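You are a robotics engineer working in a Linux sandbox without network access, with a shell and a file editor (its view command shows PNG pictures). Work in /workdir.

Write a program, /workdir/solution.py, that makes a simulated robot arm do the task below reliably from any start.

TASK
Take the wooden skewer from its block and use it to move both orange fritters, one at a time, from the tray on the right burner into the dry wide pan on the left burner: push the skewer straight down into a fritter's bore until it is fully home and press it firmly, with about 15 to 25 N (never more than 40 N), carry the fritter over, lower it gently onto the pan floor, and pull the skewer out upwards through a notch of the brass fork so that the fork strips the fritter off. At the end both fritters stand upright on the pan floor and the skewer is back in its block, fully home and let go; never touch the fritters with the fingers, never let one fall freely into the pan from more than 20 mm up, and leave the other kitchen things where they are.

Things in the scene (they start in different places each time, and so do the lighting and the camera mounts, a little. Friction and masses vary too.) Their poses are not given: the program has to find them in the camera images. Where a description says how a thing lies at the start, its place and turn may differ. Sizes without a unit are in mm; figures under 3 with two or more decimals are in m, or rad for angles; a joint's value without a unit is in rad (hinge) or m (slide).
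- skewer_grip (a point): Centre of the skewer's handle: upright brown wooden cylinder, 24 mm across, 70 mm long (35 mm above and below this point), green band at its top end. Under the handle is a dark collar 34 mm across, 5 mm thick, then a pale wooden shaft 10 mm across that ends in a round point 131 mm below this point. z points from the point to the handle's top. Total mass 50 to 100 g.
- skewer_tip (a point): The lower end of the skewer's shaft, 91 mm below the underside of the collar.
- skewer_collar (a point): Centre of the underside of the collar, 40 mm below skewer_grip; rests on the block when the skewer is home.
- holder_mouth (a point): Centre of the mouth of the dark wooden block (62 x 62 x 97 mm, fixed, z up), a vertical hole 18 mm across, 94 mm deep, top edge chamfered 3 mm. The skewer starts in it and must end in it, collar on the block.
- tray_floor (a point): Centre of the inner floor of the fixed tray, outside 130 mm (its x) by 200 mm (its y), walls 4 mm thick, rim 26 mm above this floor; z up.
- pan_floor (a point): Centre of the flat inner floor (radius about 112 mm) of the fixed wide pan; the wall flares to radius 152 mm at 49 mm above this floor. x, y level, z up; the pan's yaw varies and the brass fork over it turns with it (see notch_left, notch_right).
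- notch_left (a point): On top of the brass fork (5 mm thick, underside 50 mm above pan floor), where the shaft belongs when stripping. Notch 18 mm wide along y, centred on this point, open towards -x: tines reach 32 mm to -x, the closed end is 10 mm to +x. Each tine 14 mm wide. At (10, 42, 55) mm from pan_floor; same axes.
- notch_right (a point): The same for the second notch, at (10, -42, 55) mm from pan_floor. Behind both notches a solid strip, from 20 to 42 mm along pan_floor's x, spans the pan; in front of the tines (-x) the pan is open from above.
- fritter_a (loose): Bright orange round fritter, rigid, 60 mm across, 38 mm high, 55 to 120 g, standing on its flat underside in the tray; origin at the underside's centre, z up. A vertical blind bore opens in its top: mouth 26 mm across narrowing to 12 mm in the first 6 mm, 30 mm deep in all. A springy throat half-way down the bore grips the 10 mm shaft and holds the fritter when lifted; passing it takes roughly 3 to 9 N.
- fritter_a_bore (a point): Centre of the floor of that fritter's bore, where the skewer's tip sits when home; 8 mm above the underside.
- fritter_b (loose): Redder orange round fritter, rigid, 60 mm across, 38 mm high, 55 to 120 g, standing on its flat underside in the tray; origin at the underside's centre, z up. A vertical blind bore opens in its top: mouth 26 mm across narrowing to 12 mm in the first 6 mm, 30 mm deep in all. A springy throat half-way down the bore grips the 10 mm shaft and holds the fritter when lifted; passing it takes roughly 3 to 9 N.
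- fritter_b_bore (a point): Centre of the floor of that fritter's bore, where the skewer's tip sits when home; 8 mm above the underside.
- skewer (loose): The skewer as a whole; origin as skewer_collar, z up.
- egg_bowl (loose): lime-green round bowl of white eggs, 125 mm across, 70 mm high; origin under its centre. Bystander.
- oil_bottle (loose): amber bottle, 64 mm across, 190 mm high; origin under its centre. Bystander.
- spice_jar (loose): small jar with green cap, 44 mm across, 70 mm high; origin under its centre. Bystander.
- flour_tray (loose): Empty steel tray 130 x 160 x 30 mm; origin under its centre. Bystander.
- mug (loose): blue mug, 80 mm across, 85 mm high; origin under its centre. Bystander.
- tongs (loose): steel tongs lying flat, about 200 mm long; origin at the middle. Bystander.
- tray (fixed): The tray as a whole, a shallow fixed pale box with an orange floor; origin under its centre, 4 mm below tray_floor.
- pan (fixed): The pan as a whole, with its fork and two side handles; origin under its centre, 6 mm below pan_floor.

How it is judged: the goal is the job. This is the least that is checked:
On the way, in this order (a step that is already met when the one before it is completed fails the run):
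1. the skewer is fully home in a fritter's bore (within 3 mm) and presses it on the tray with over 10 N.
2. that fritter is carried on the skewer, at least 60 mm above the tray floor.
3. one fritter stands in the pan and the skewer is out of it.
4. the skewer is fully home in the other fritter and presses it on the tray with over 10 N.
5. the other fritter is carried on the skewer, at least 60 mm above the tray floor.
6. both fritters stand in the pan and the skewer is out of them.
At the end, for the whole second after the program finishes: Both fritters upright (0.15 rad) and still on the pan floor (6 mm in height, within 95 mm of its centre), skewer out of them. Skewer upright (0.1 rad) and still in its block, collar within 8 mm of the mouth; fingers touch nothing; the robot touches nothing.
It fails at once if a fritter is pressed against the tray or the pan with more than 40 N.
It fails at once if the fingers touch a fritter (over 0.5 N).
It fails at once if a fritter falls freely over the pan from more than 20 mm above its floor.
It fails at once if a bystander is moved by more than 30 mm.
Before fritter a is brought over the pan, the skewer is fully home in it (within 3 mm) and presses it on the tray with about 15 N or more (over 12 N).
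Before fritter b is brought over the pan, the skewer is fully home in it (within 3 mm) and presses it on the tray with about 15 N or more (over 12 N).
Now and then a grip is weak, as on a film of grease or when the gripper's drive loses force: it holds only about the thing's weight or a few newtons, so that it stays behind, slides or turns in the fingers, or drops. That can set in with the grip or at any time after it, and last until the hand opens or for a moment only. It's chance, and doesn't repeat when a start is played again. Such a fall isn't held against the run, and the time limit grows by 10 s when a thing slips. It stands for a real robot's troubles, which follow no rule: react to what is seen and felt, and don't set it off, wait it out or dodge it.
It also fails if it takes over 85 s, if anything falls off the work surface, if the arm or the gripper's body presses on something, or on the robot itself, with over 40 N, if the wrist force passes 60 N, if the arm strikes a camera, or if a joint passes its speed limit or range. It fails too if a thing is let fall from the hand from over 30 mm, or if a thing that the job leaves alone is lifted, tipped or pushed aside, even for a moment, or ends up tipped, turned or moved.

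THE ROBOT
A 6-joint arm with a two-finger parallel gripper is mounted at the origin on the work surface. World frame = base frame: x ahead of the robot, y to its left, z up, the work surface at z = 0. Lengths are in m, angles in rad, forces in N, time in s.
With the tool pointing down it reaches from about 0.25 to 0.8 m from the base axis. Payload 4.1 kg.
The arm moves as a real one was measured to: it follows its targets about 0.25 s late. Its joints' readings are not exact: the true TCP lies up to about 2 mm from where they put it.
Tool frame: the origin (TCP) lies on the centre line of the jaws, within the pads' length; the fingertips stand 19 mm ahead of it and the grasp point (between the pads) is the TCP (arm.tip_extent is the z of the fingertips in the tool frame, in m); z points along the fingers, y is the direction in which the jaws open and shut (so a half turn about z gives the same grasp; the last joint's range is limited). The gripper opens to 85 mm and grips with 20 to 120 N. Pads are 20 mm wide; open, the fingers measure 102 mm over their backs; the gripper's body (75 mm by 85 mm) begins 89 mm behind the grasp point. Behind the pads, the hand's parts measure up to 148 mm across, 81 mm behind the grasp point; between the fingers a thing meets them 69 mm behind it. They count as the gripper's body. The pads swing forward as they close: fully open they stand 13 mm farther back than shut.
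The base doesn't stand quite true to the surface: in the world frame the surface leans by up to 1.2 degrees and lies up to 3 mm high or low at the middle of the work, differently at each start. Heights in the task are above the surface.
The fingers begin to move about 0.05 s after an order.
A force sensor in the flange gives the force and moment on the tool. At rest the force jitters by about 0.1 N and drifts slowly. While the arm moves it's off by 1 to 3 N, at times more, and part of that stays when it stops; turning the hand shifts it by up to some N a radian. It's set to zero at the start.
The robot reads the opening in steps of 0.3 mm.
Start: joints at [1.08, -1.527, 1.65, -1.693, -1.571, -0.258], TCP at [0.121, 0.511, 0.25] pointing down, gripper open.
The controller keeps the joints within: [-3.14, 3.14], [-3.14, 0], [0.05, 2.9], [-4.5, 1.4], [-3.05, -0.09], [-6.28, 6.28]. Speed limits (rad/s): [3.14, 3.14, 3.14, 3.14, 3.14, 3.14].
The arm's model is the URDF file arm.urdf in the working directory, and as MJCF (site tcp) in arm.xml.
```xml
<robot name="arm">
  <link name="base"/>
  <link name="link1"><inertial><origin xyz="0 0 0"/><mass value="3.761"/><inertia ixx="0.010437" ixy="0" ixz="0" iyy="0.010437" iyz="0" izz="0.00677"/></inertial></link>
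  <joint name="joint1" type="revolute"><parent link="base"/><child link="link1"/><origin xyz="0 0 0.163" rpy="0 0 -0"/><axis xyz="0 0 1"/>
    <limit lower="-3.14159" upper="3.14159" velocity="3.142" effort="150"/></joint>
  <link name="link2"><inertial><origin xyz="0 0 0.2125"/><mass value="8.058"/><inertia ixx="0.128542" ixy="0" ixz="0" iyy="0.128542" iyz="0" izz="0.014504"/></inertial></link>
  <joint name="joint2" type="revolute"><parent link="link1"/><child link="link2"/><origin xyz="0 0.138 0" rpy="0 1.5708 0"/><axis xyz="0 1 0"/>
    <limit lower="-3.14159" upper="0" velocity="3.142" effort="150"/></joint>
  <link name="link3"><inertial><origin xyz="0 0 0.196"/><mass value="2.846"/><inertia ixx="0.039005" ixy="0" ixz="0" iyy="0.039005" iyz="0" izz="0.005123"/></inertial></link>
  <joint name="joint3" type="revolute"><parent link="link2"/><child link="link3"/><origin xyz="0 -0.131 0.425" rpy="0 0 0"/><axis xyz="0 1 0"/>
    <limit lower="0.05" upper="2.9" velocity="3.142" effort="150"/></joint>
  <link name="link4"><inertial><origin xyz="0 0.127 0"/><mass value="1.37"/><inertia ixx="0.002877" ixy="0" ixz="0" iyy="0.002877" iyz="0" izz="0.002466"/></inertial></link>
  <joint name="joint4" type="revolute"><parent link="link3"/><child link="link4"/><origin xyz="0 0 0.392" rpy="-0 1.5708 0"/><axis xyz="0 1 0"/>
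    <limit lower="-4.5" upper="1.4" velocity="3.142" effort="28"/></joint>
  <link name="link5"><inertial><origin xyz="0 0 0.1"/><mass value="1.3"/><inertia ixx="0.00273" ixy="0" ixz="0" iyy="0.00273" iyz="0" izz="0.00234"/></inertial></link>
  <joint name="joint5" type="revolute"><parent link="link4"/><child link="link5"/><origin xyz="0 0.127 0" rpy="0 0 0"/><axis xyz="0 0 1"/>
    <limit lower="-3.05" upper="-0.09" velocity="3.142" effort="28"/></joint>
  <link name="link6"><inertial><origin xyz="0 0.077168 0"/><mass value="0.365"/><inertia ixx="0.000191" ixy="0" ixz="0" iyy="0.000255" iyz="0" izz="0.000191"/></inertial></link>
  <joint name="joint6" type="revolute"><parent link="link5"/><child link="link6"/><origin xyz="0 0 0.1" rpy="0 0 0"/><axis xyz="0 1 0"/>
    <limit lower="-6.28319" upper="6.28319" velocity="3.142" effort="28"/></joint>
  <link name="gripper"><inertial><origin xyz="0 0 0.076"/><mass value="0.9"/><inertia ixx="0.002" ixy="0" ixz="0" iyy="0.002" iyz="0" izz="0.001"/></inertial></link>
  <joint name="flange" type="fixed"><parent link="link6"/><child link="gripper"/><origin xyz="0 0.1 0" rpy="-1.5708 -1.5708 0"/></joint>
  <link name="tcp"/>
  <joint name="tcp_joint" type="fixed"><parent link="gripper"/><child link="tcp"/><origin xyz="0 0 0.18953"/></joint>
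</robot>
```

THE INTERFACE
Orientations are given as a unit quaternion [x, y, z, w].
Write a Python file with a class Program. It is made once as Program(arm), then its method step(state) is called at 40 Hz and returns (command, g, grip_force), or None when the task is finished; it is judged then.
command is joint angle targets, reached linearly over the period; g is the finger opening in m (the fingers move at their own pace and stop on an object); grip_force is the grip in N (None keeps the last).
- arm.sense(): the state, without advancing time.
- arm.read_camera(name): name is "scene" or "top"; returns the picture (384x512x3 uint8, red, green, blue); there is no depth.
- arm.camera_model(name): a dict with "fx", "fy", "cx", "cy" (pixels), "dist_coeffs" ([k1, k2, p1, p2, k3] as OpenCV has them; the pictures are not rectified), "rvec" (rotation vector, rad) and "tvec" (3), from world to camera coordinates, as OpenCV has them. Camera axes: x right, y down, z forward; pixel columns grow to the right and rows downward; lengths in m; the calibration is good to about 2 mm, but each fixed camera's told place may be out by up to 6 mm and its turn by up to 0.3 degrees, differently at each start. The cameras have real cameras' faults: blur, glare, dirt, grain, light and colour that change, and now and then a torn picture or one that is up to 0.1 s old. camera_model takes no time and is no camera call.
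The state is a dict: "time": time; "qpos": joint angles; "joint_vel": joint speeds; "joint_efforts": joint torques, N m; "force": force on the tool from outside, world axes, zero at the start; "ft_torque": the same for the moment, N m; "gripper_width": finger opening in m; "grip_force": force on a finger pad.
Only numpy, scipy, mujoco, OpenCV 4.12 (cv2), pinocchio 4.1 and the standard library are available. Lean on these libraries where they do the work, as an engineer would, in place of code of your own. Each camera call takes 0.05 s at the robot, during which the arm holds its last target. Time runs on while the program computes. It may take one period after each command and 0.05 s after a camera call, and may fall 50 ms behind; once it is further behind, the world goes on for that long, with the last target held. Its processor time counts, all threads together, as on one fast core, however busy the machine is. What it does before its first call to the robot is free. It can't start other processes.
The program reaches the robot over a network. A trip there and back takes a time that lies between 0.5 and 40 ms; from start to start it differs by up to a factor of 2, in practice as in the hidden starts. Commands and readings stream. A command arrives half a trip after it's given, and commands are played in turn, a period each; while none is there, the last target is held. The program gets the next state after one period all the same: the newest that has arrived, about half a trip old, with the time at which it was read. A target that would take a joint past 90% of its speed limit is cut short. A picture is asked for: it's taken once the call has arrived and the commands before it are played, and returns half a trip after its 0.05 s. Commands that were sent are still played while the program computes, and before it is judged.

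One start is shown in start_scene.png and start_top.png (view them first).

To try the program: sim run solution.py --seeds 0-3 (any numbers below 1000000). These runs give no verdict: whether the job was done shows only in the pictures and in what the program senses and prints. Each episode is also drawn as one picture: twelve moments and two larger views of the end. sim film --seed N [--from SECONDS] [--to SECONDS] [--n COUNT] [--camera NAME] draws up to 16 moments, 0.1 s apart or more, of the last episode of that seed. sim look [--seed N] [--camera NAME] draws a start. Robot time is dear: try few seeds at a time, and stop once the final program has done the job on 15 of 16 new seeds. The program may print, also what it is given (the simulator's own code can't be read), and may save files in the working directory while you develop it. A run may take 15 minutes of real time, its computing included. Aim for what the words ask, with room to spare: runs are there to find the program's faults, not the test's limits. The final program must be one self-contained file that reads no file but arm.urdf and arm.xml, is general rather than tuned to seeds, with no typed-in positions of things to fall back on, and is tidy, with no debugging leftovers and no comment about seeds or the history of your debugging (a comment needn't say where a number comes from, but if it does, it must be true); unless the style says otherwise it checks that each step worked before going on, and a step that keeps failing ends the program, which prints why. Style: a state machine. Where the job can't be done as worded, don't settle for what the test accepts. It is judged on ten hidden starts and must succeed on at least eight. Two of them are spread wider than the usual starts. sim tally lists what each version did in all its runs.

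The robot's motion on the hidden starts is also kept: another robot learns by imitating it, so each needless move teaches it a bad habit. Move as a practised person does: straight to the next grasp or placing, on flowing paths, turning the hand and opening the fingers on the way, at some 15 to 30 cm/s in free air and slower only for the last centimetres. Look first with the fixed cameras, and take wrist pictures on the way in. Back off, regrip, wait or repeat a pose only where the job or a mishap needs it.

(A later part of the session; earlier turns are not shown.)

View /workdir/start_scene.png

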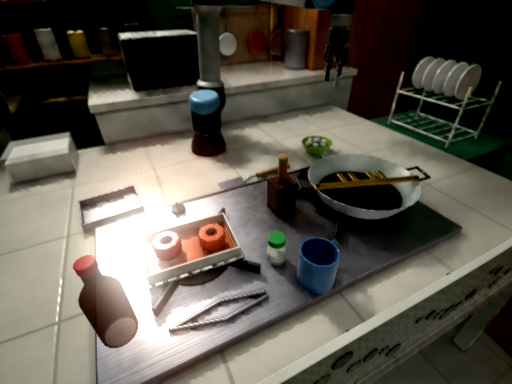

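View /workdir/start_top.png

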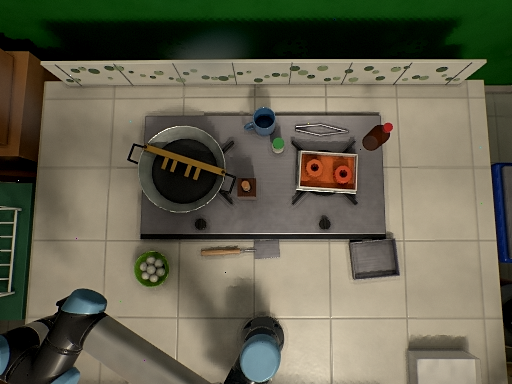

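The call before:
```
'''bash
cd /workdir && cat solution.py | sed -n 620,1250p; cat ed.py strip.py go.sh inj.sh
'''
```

```text
        width = self.state["gripper_width"]
        if width < HANDLE_RADIUS:
            self.holding = False
            raise SkewerLost
        if len(self.widths) < 8:
            self.widths.append(width)
        if not self.weak and (self.state["grip_force"] < 0.6 * GRIP_FORCE or width < min(self.widths) - 0.0007):
            self.weak = True
            raise GripFaltered

    def halt(self):
        """Call the hand back to where it is now."""
        self.target, self.velocity = self.pose[0].copy(), np.zeros(3)

    def stay(self, seconds):
        for _ in range(round(seconds / PERIOD)):
            yield from self.advance(self.target)

    def move(self, legs, end_speed=0.0, rounding=0.05, rotation=None, limit=15.0, give=False):
        """Follow the legs (TCP point, speed). Stops and returns False if the force passes the limit.

        With give, the hand yields to pushes from the side.
        """
        heading = legs[0][0] - self.target
        speed = max(0.0, self.velocity @ heading / (np.linalg.norm(heading) + 1e-9))
        points = timed_path(self.target, legs, speed, end_speed, rounding)
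        first = self.target_rotation
        swing = Rotation.from_matrix((first if rotation is None else rotation) @ first.T).as_rotvec()
        aside = np.zeros(3)
        for point, share in zip(points, np.linspace(0, 1, len(points) + 1)[1:]):
            self.target_rotation = rotation_by(swing * np.sin(min(1, 1.25 * share) * np.pi / 2) ** 2) @ first
            if give:
                push = self.force[:2]
                aside[:2] += 0.0015 * PERIOD * np.clip(push - np.clip(push, -0.8, 0.8), -5, 5)
            yield from self.advance(point + aside)
            if np.linalg.norm(self.force) > limit:
                self.halt()
                return False
        return True

    def touch(self, reach):
        """Creep down until something is felt. False if nothing is, within reach."""
        floor = self.target[2] - reach
        while self.force[2] < 2.5:
            if self.target[2] < floor:
                return False
            yield from self.advance(self.target - TOUCH_SPEED * PERIOD * UP)
        self.halt()
        return True

    def press(self, reach):
        """Push down with the pressing force for a moment. False if it is not met within reach."""
        floor, firm = self.target[2] - reach, 0.0
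        while firm < 0.2:
            if self.target[2] < floor:
                return False
            lacking = PRESS_FORCE - self.force[2]
            firm = firm + PERIOD if lacking < 2.0 else 0.0
            yield from self.advance(self.target - 0.00035 * lacking * PERIOD * UP)
        return True

    def close(self):
        """Close the fingers; True if they then firmly hold something as thick as the handle."""
        firm = False
        for _ in range(40):
            self.opening = max(0.0, self.opening - (0.15 if self.opening > 0.032 else 0.07) * PERIOD)
            yield from self.advance(self.target)
            firm = self.state["grip_force"] > 0.8 * GRIP_FORCE
            if firm:
                break
        self.opening, self.weak, self.widths = 0.0, False, []
        self.holding = firm and abs(self.state["gripper_width"] - 2 * HANDLE_RADIUS) < 0.006
        return self.holding

    def open(self, width=0.04):
        """Open the fingers and wait until they are this far apart."""
        self.holding, self.opening = False, OPENING
        for _ in range(30):
            yield from self.advance(self.target)
            if self.state["gripper_width"] > width:
                break


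# ---------------------------------------------------------------- the job

class Program:
    """The state machine. Each state is a generator method that returns the next state.

    survey > reach > grasp > draw > twice (approach > spear > press > lift > carry > set_down > strip)
    > approach > stow > release. After a slip the skewer is stood on the nearest support and taken anew (regrip).
    """

    def __init__(self, arm):
        self.arm = arm
        self.cameras = {name: Camera(arm.camera_model(name)) for name in ("top", "scene")}
        points = dict.fromkeys(FRITTERS + ("pan", "block", "handle", "tip"), 3)
        self.belief = Belief({"top": 6, "scene": 6, "held": 4, **points})
        for name, camera in self.cameras.items():
            self.belief.reset(name, 0, [0.0035] * 3 + [0.0025] * 3)
            camera.correction = self.belief[name]  # a view, so that it follows the filter
        self.hand = None
        self.pan_axes = None
        self.first_picture = None  # from the scene camera
        self.picture = None        # its latest one
        self.served = 0            # fritters in the pan
        self.loaded = False        # a fritter is on the skewer
        self.support = "block"     # where the skewer stands or last stood: "block", "tray" or "pan"
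        self.stand_x = NOTCH_X     # and where along the pan's x, if in the pan
        self.interrupted = None    # the state in which the grip faltered
        self.misses = 0            # of the mouth that the tip is to enter
        self.tries = Counter()
        self.machine = self.run()

    def step(self, state):
        self.hand = self.hand or Hand(state)
        self.hand.read(state)
        return self.hand.command() if next(self.machine, "end") != "end" else None

    def run(self):
        state = self.survey
        try:
            while state:
                try:
                    state = yield from state()
                except GripFaltered:
                    self.interrupted = state
                    state = self.again(self.steady, "the grip faltered")
                except SkewerLost:
                    state = self.again(self.regrip, "the skewer slipped out of the fingers")
            print("Done: both fritters are in the pan and the skewer is in its block.")
        except Failure as failure:
            print(f"Stopped: {failure}.")
            self.hand.halt()
            yield

    def again(self, state, trouble):
        """Go to a state that mends a trouble, unless that trouble keeps coming back."""
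        self.tries[trouble, self.served] += 1
        if self.tries[trouble, self.served] >= MAX_TRIES:
            raise Failure(f"{trouble}, {MAX_TRIES} times over")
        print(f"At {self.hand.state['time']:.1f} s {trouble}.")
        return state

    def debug(self, *a, **k):
        pass

    # ---- places

    @property
    def finished(self):
        return self.served == len(FRITTERS)

    @property
    def fritter(self):
        return FRITTERS[self.served]

    def in_pan(self, x, height):
        """A point in line with the notch that is used for the present fritter."""
        return self.belief["pan"] + self.pan_axes @ [x, NOTCH_Y * (1 - 2 * self.served), height]

    def tip_in_pan(self):
        """The tip's x and height in the pan's frame."""
        return ((self.tip() - self.belief["pan"]) @ self.pan_axes)[[0, 2]]

    def travel_height(self):
        """Of the tip."""
        return max(self.belief["block"][2], self.belief["pan"][2] + FORK_TOP) + CLEARANCE + BORE_FLOOR * self.loaded

    def grip_point(self):
        handle, tip = self.belief["handle"], self.belief["tip"]
        return handle + (HANDLE_TOP - GRIP_HEIGHT) * unit(tip - handle)

    def tip(self):
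        """Where the tip of the held skewer is being sent."""
        return skewer_point(self.belief["held"], (self.hand.target, self.hand.target_rotation), -SHAFT_LENGTH)

    def move_tip(self, legs, **options):
        """Move the tip along the legs, with the hand turned against any marked tilt of the skewer."""
        held = self.belief["held"]
        rotation = HAND_DOWN @ rotation_by([0, -held[3] if abs(held[3]) > 0.04 else 0, 0])
        offset = skewer_point(held, (np.zeros(3), rotation), -SHAFT_LENGTH)
        return self.hand.move([(point - offset, speed) for point, speed in legs], rotation=rotation, **options)

    def travel(self, gate, end_speed):
        """Take the tip up, over and down to the gate in one sweep. False if something was in the way."""
        start, height = self.tip(), self.travel_height()
        gate = gate + 0.015 * UP * self.hand.weak  # room for more sliding
        legs = [(gate, 0.12)]
        if np.linalg.norm((gate - start)[:2]) > 0.015:
            legs = [(at_height(start, max(height, start[2])), 0.2), (at_height(gate, height), TRAVEL_SPEED)] + legs
        self.hand.tare()
        if not (yield from self.move_tip(legs, end_speed=end_speed, rounding=0.04)):
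            yield from self.back_off(0.03)
            return False
        yield from self.check_grip()
        return True

    def back_off(self, height):
        """Lift the skewer off what stopped it, which may have moved it in the fingers."""
        yield from self.hand.move([(self.hand.target + height * UP, 0.08)], limit=np.inf)
        yield from self.remeasure()

    def lower_onto(self, z):
        """Lower the skewer straight down until it rests on something, which is due with the tip at z."""
        start = self.tip()
        legs = [(at_height(start, z + above), speed) for above, speed in ((0.012, 0.11), (0.003, NEAR_SPEED))
                if z + above < start[2]]
        self.hand.tare()
        if not legs or (yield from self.move_tip(legs, end_speed=TOUCH_SPEED, limit=10, give=True)):
            self.hand.tare()
            yield from self.hand.touch(0.012)

    # ---- looking and feeling

    def snap(self, name, count=1, **options):
        """A picture, and the time that its last frame shows."""
        frames = [self.arm.read_camera(name) for _ in range(count)]
        self.hand.read(self.arm.sense())
        return Picture(self.cameras[name], frames, **options), self.hand.state["time"] - 0.055

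    def sight_wrist(self, name):
        """Correct a camera's mount from where it sees the wrist."""
        camera = self.cameras[name]
        for _ in range(2):
            picture, time = self.snap(name, blue_edges=name == "top")
            point, earlier = (self.hand.kinematics.wrist_marks(self.hand.joints_at(t))[name]
                              for t in (time, time - 0.03))
            pixel, score = picture.locate(cap_shape if name == "top" else ring_shape, point, grid(7, 7, 1))
            drift = camera.project(point) - camera.project(earlier)
            self.debug("wrist", name=name, time=time, point=point, pixel=pixel, score=score, drift=drift)
            if score > 0.75 and self.belief.observe([name], lambda c: camera.project(point, c), pixel, 0.6, drift, 4):
                return

    def match_held(self, tilts):
        """Take a scene picture and search it for the held skewer, over all slides and these turns.

        Returns the hand's pose, the best fitting pose in the fingers and the further shift in pixels.
        """
        self.picture, time = self.snap("scene")
        camera, pose, held = self.cameras["scene"], self.hand.pose_at(time), self.belief["held"]
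        shape = loaded_shape if self.loaded else bare_shape
        slides, aside = (a.ravel() for a in np.meshgrid(np.arange(0.016, 0.096, 0.002) - held[2], np.arange(-2, 3)))
        doubt = 0.1 * (np.abs(slides) > 0.005) + 0.04 * np.abs(aside)
        fits = []
        for tilt in tilts:
            turned = held + [tilt * held[2], 0, 0, tilt]
            collar, axes = skewer_in_hand(turned, pose)
            shifts = camera.project(collar - np.outer(slides, axes[:, 2])) - camera.project(collar)
            shifts[:, 0] += aside
            scores = self.picture.fit_skewer(shape, collar, axes, shifts) - doubt - 1.5 * abs(tilt)
            k = np.argmax(scores)
            fits.append((scores[k], turned + slides[k] * np.array([np.sin(turned[3]), 0, 1, 0]), aside[k]))
        _, found, sideways = max(fits, key=lambda fit: fit[0])
        outline = camera.outline(shape, *skewer_in_hand(found, pose))
        _, shift, _ = self.picture.best([outline], np.array([[sideways, 0]]))
        self.debug("skewer", time=time, pose=pose, held=held.copy(), found=found, loaded=self.loaded, score=0, shift=shift, outline=outline + shift, correction=camera.correction.copy())
        return pose, found, shift

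    def check_grip(self):
        """Glance at the skewer in passing, and refine its place sideways. Stop if it has moved in the fingers.

        A second picture settles a doubt, as one may be old or torn.
        """
        camera = self.cameras["scene"]
        for _ in range(2):
            pose, found, shift = self.match_held([0])
            if not UNSEEN_SLIDE[0] < found[2] - self.belief["held"][2] < UNSEEN_SLIDE[1]:
                continue
            collar, middle = camera.project(skewer_point(found, pose, np.array([0, -0.04])))
            across = unit((middle - collar)[::-1] * [1, -1])
            seen_at = lambda c, h: across @ camera.project(skewer_point(h, pose, -0.04), c)
            if self.belief.observe(["scene", "held"], seen_at, across @ (middle + shift), 0.7, gate=3):
                return
        yield from self.remeasure()

    def remeasure(self):
        """Stop, and find out how the skewer now sits in the fingers."""
        yield from self.hand.stay(0.35)
        _, found, _ = self.match_held([0, -0.06, 0.06, -0.12, 0.12, -0.2, 0.2])
        _, _, slide, tilt = found - self.belief["held"]
        if not UNSEEN_SLIDE[0] < slide < UNSEEN_SLIDE[1] or abs(tilt) > 0.03:
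            self.belief.reset("held", found, [0.002, 0.001, 0.002, 0.02])
            self.hand.weak = True

    def fritter_on_tip(self):
        """Whether the latest picture, taken over the pan, shows orange on both sides of the tip."""
        tip = skewer_point(self.belief["held"], self.hand.pose_at(self.hand.state["time"] - 0.055), -SHAFT_LENGTH)
        camera = self.cameras["scene"]
        side = unit(np.cross(UP, camera.mount()[0] - tip))
        points = [[tip + s * r * side + h * UP for r in (0.013, 0.02) for h in (0, 0.008, 0.016)] for s in (-1, 1)]
        return np.median(self.picture.redness(camera.project(points)), axis=1).min() > 0.06

    def fritter_at_notch(self):
        """Whether the latest picture shows orange under the notch, where the first one showed none."""
        points = [arc(self.in_pan(NOTCH_X, h), 0.024, 6) for h in np.linspace(0.004, FRITTER_HEIGHT, 5)]
        pixels = self.cameras["scene"].project(points)
        return np.mean(self.picture.redness(pixels) - self.first_picture.redness(pixels) > 0.05) > 0.1

    def sight_fritter(self):
        """Find the present fritter in the tray again, after it may have been pushed."""
        picture, _ = self.snap("scene", 2)
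        pixel, _ = picture.locate(fritter_shape, self.belief[self.fritter], grid(5, 4, 1))
        self.belief.loosen(self.fritter, [0.003, 0.003, 0])
        self.belief.observe([self.fritter, "scene"], picture.camera.project, pixel, 0.7)

    def stand_skewer(self, lean):
        """Believe the skewer to stand on its support, with its handle off the upright by about lean."""
< truncated lines 308-311 >
...PTH * UP, 0.005
        else:
            name, offset, rise = "pan", self.in_pan(self.stand_x, BORE_FLOOR) - self.belief["pan"], 0.006
        for end in ("tip", "handle"):
            self.belief.reset(end, self.belief[name], 0.5)
        self.belief.observe(["tip", name], np.subtract, offset, [0.0015, 0.0015, rise])
        self.belief.observe(["handle", "tip"], np.subtract, (HANDLE_TOP + SHAFT_LENGTH) * UP, [lean, lean, 0.0003])

    def sight_standing(self):
        """Find the skewer standing on its support. False if it is not there."""
        self.stand_skewer(0.004)
        picture, _ = self.snap("scene", 2)
        collar, shifts = self.belief["handle"] - HANDLE_TOP * UP, grid(7, 8, 0.5)
        scores = picture.fit_skewer(standing_shape, collar, np.eye(3), shifts) - 0.02 * np.linalg.norm(shifts, axis=1)
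        self.debug("note", text=f"standing {scores.max():.2f} {shifts[np.argmax(scores)]}")
        middle = lambda handle, c: picture.camera.project(handle - 0.03 * UP, c)
        pixel = middle(self.belief["handle"], None) + shifts[np.argmax(scores)]
        return scores.max() > 1.55 and self.belief.observe(["handle", "scene"], middle, pixel, [0.6, 1.2], gate=4.5)

    def felt_at(self, name, height):
        """The tip should now rest this far above the named point. Returns how much higher it is."""
        pose = self.hand.pose
        tip_height = lambda p, h: skewer_point(h, pose, -SHAFT_LENGTH)[2] - p[2]
        excess = tip_height(self.belief[name], self.belief["held"]) - height
        self.debug("felt", name=name, error=excess)
        if abs(excess) < 0.007:
            self.belief.loosen(name, [0, 0, 0.002 if name == "pan" else 0.0005])
            self.belief.observe([name, "held"], tip_height, height, 0.001)
        return excess

    # ---- states

    def survey(self):
        """Find the things in both cameras' pictures."""
        top, self.first_picture = self.snap("top", 3)[0], self.snap("scene", 3)[0]
        marks = find_landmarks(top, self.first_picture)
        yield
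        if marks is None:
            return self.again(self.survey, "the fritters, the fork and the block were not all found")
        belief = self.belief
        for name, mark in marks.items():
            belief.reset(name, mark.point, 0.05)
        belief.observe(FRITTERS, lambda a, b: (a - b)[2], 0, 0.001)
        for name, mark in marks.items():
            for view, sigma in (("top", 0.3), ("scene", 0.5)):
                if not belief.observe([name, view], self.cameras[view].project, mark.pixels[view], sigma, gate=5):
                    return self.again(self.survey, f"the cameras disagreed about the {name}")
        self.pan_axes = turn(marks["pan"].yaw)
        return self.reach

    def reach(self):
        """Bring the open hand over the handle, and check both cameras against the wrist."""
        hand, grip = self.hand, self.belief["block"] + GRIP_HEIGHT * UP
        hand.opening = OPENING
        legs = [(grip + 0.105 * UP, TRAVEL_SPEED), (grip + 0.04 * UP, 0.15)]
        if not (yield from hand.move(legs, end_speed=0.04, rotation=HAND_DOWN, rounding=0.055)):
            raise Failure("the hand met something on its way to the skewer")
        self.sight_wrist("top")
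        self.sight_wrist("scene")
        self.stand_skewer(0.002)
        return self.grasp

    def grasp(self):
        """Close on the handle of the standing skewer."""
        hand, belief, grip = self.hand, self.belief, self.grip_point()
        hand.tare()
        legs = [(grip + 0.06 * UP, 0.2)] if np.linalg.norm((grip - hand.target)[:2]) > 0.015 else []
        if not (yield from hand.move(legs + [(grip, 0.1)], rotation=HAND_DOWN, rounding=0.015, limit=10)):
            yield from hand.move([(hand.target + 0.02 * UP, 0.1)], limit=np.inf)
            return self.again(self.regrip, "the fingers ran into something at the handle")
        if not (yield from hand.close()):
            return self.again(self.regrip, "the fingers did not get a firm hold of the handle")
        pose, ends = hand.pose, np.array([HANDLE_TOP, -SHAFT_LENGTH])
        misfit = lambda h, top, tip: ((skewer_point(h, pose, ends) - [top, tip]) @ pose[1])[:, [0, 2]]
        belief.reset("held", [0, 0, GRIP_HEIGHT, 0], [0.02, 0.001, 0.02, 0.2])
        belief.observe(["held", "handle", "tip"], misfit, np.zeros(4), 0.0005)
        belief["held"][2] -= PAD_CREEP
        if self.support == "pan":
            return self.strip if self.stand_x > 0 else self.set_down
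        return self.press if self.support == "tray" else self.draw

    def draw(self):
        """Lift the skewer out of the block."""
        if not self.hand.weak:
            clear = at_height(self.tip(), self.belief["block"][2] + 0.008)
            if not (yield from self.move_tip([(clear, 0.2)], end_speed=0.16, limit=25)):
                return self.again(self.stow, "the skewer caught in the block")
            yield from self.check_grip()
        return self.again(self.stow, "the grip is too weak to take the skewer") if self.hand.weak else self.approach

    def approach(self):
        """Take the bare skewer over the next bore; or over the block, at the end or for a new grip."""
        to_block = self.finished or self.hand.weak
        if not (yield from self.travel(self.belief["block" if to_block else self.fritter] + 0.022 * UP, 0.04)):
            return self.again(self.approach, "the skewer met something on its way")
        return self.stow if to_block else self.spear

    def enter(self, name):
        """Feed the tip slowly into the mouth of a bore or of the block. If it is stopped, lift it off again."""
        mouth = self.belief[name]
        if self.tip()[2] < mouth[2] - 0.003 and np.linalg.norm((self.tip() - mouth)[:2]) < 0.008:
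            return True
        above = at_height(mouth, np.clip(self.tip()[2], mouth[2] + 0.008, mouth[2] + 0.012))
        yield from self.move_tip([(above, 0.05), (mouth + 0.003 * UP, 0.025)], end_speed=NEAR_SPEED, rounding=0.003)
        self.hand.tare()
        if (yield from self.move_tip([(mouth - 0.008 * UP, NEAR_SPEED)], end_speed=NEAR_SPEED, limit=12, give=True)):
            self.misses = 0
            return True
        push = self.hand.force
        yield from self.back_off(0.025)
        self.misses += 1
        if np.hypot(push[0], push[1]) > 0.25 * push[2]:  # on the slope, which pushes towards the middle
            mouth += 0.003 * unit(push * [1, 1, 0])
        else:  # on the flat: try to either side along the pads, where the tip's place is least well seen
            self.belief["held"][0] += 0.007 * self.misses * (-1) ** self.misses
        return False

    def spear(self):
        """Run the tip down the bore."""
        self.support = "tray"
        if not (yield from self.enter(self.fritter)):
            self.sight_fritter()
            return self.again(self.spear, "the tip missed the bore")
        depth = max(0, self.tip()[2] - (self.belief[self.fritter][2] - BORE_DEPTH + 0.003))
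        yield from self.move_tip([(self.tip() - depth * UP, NEAR_SPEED)], end_speed=TOUCH_SPEED, limit=13, give=True)
        return self.press

    def press(self):
        """Press the skewer home."""
        pressed = yield from self.hand.press(0.04)
        excess = self.felt_at(self.fritter, -BORE_DEPTH)
        if excess > 0.018:
            yield from self.back_off(0.025)
            self.sight_fritter()
            return self.again(self.spear, "the tip stopped short of the bore's floor")
        if not pressed or abs(excess) > 0.007 or self.hand.weak:
            return self.again(self.regrip, "the skewer was not firm in the fingers for pressing")
        self.loaded = True
        return self.lift

    def lift(self):
        """Lift the fritter out of the tray, and see that it comes along."""
        if not self.hand.weak:
            if not (yield from self.move_tip([(self.tip() + 0.07 * UP, 0.2)], end_speed=0.16, limit=30)):
                raise Failure("the fritter caught on something in the tray")
            yield from self.check_grip()
        if self.hand.weak:
            yield from self.lower_onto(self.belief[self.fritter][2] - BORE_DEPTH)
            return self.again(self.regrip, "the grip is too weak to lift the fritter")
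        lifted = skewer_point(self.belief["held"], self.hand.pose, BORE_DEPTH - SHAFT_LENGTH)
        in_tray, on_skewer = (self.picture.locate(fritter_shape, mouth, grid(2, reach, 1))[1]
                              for mouth, reach in ((self.belief[self.fritter], 2), (lifted, 7)))
        self.debug("note", text=f"in tray {in_tray:.2f} on skewer {on_skewer:.2f}")
        if in_tray > on_skewer + 0.2:
            self.loaded = False
            self.sight_fritter()
            return self.again(self.approach, "the fritter stayed in the tray")
        return self.carry

    def carry(self):
        """Take the fritter over to the open side of the pan."""
        if not (yield from self.travel(self.in_pan(FRONT_X, FORK_TOP + BORE_FLOOR), 0.06)):
            return self.again(self.carry, "the fritter met something on its way")
        if not self.fritter_on_tip():
            yield from self.remeasure()
            if not self.fritter_on_tip():
                raise Failure("the fritter came off the skewer on the way")
        return self.set_down

    def set_down(self):
        """Lower the fritter, slide it under the fork just off the floor, and stand it there."""
        hand = self.hand
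        x, height = self.tip_in_pan()
        self.support, self.stand_x = "pan", x
        legs = [(self.in_pan(FRONT_X, SKIM + 0.008), 0.09)] if height > SKIM + 0.008 else []
        legs.append((self.in_pan(FRONT_X if legs else x, SKIM), NEAR_SPEED))
        slide = [(TINE_END_X - 0.010, SKIM, 0.07), (TINE_END_X + 0.005, SKIM, 0.035),
                 (NOTCH_X - 0.001, SKIM - 0.0025, 0.06)]
        legs += [(self.in_pan(to_x, to_height), speed) for to_x, to_height, speed in slide if to_x > x]
        hand.tare()
        if not (yield from self.move_tip(legs, rounding=0.008, limit=8)) and self.tip_in_pan()[0] < 0:
            return self.again(self.back_out, "the fritter was stopped on its way under the fork")
        self.stand_x = self.tip_in_pan()[0]
        hand.tare()
        touched = yield from hand.touch(0.012)
        if not touched or abs(self.felt_at("pan", BORE_FLOOR)) > 0.007 or hand.weak:
            return self.again(self.regrip, "the skewer was not firm in the fingers for stripping")
        return self.strip

    def back_out(self):
        """Learn from what stopped the fritter, and draw it back a little."""
        push = self.hand.force @ self.pan_axes
        x, height = self.tip_in_pan()
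        pan, over_fork = self.belief["pan"], height > FRITTER_HEIGHT
        if over_fork:  # the fritter came down on the tines
            pan -= 0.005 * self.pan_axes[:, 0]
        elif push[2] > 0.7 * np.linalg.norm(push):  # it met the floor
            pan += (height - BORE_FLOOR) * UP
        elif x < TINE_END_X - 0.015 or push[2] < -3:  # its top met the tines
            pan -= 0.004 * UP
        else:  # the shaft met a tine
            pan += 0.004 * np.sign(push[1]) * self.pan_axes[:, 1]
        back = self.in_pan(max(FRONT_X, x - 0.015), height + 0.01 if over_fork else SKIM)
        yield from self.move_tip([(back, 0.06)], limit=np.inf)
        yield from self.remeasure()
        return self.set_down

    def strip(self):
        """Pull the skewer up through the notch, and see that the fritter stays behind."""
        start, floor = self.tip(), self.belief["pan"][2]
        legs = [(at_height(start, floor + h), speed) for h, speed in ((0.042, 0.045), (0.075, 0.16))
                if floor + h > start[2]] or [(start, 0.1)]
        self.loaded = False
        if not (yield from self.move_tip(legs, end_speed=0.16, limit=30)):
            raise Failure("the skewer stuck under the fork")
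        yield from self.check_grip()
        if self.tip()[2] < floor + FORK_TOP:
            return self.again(self.strip, "the skewer slid in the fingers in stripping")
        if not self.fritter_at_notch():
            if self.fritter_on_tip():
                self.loaded = True
                return self.again(self.carry, "the fork did not strip the fritter")
            print("The fritter is off the skewer, but cannot be made out under the fork.")
        self.served += 1
        return self.approach

    def stow(self):
        """Put the skewer into the block."""
        self.support = "block"
        if not (yield from self.enter("block")):
            return self.again(self.stow, "the tip missed the block's hole")
        yield from self.lower_onto(self.belief["block"][2] - SHAFT_LENGTH)
        if self.felt_at("block", -SHAFT_LENGTH) > 0.015:
            yield from self.back_off(0.01)
            return self.again(self.stow, "the skewer did not go home in the block")
        return self.release if self.finished else self.regrip

    def release(self):
        """Let go, lift the hand clear and see that the skewer stands in the block."""
        yield from self.hand.open()
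        clear = at_height(self.hand.target, self.belief["block"][2] + HANDLE_TOP + 0.045)
        yield from self.hand.move([(clear, 0.2)], limit=30)
        if not (self.sight_standing() or self.sight_standing()):
            raise Failure("the skewer is not seen in its block at the end")

    def steady(self):
        """See how the skewer sits after the grip has faltered, and take up the interrupted state from there."""
        yield from self.remeasure()
        return self.interrupted

    def regrip(self):
        """Open the hand and find the skewer where it stands, to take it anew."""
        yield from self.hand.open(OPENING - 0.005)
        for _ in range(MAX_TRIES):
            if self.sight_standing():
                return self.release if self.finished and self.support == "block" else self.grasp
            yield from self.hand.stay(0.2)
        raise Failure(f"the skewer has fallen and does not stand upright at the {self.support}")
s=open('/workdir/solution.py').read()
def rep(a,b):
    global s
    assert s.count(a)==1,(s.count(a),a)
    s=s.replace(a,b)
def between(a,b,new):
    global s
    i=s.index(a);j=s.index(b,i) if b else len(s)
    s=s[:i]+new+s[j:]
def save(): open('/workdir/solution.py','w').write(s)
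import re
s=open('solution.py').read();open('sol_dbg.py','w').write(s)
s=s.replace("    def debug(self, *a, **k):\n        pass\n\n","");s=re.sub(r" *self\.debug\(.*\n","",s)
open('solution.py','w').write(s)
#!/bin/bash
# usage: go.sh first last [injection file]
cat solution.py devtail.py $3 > dev.py
for s in $(seq $1 $2); do rm -f data/r_*; sim run dev.py --seeds $s | grep -v -e "^1 run" -e "printed:" -e drawn; mv data/r_* data/run$s.pkl 2>/dev/null; done
inj () 
{ 
    ( echo "FAULTS=$2";
    cat inj_base.py ) > inj.py;
    ./go.sh $1 $1 inj.py;
    python brief.py $1
}
```

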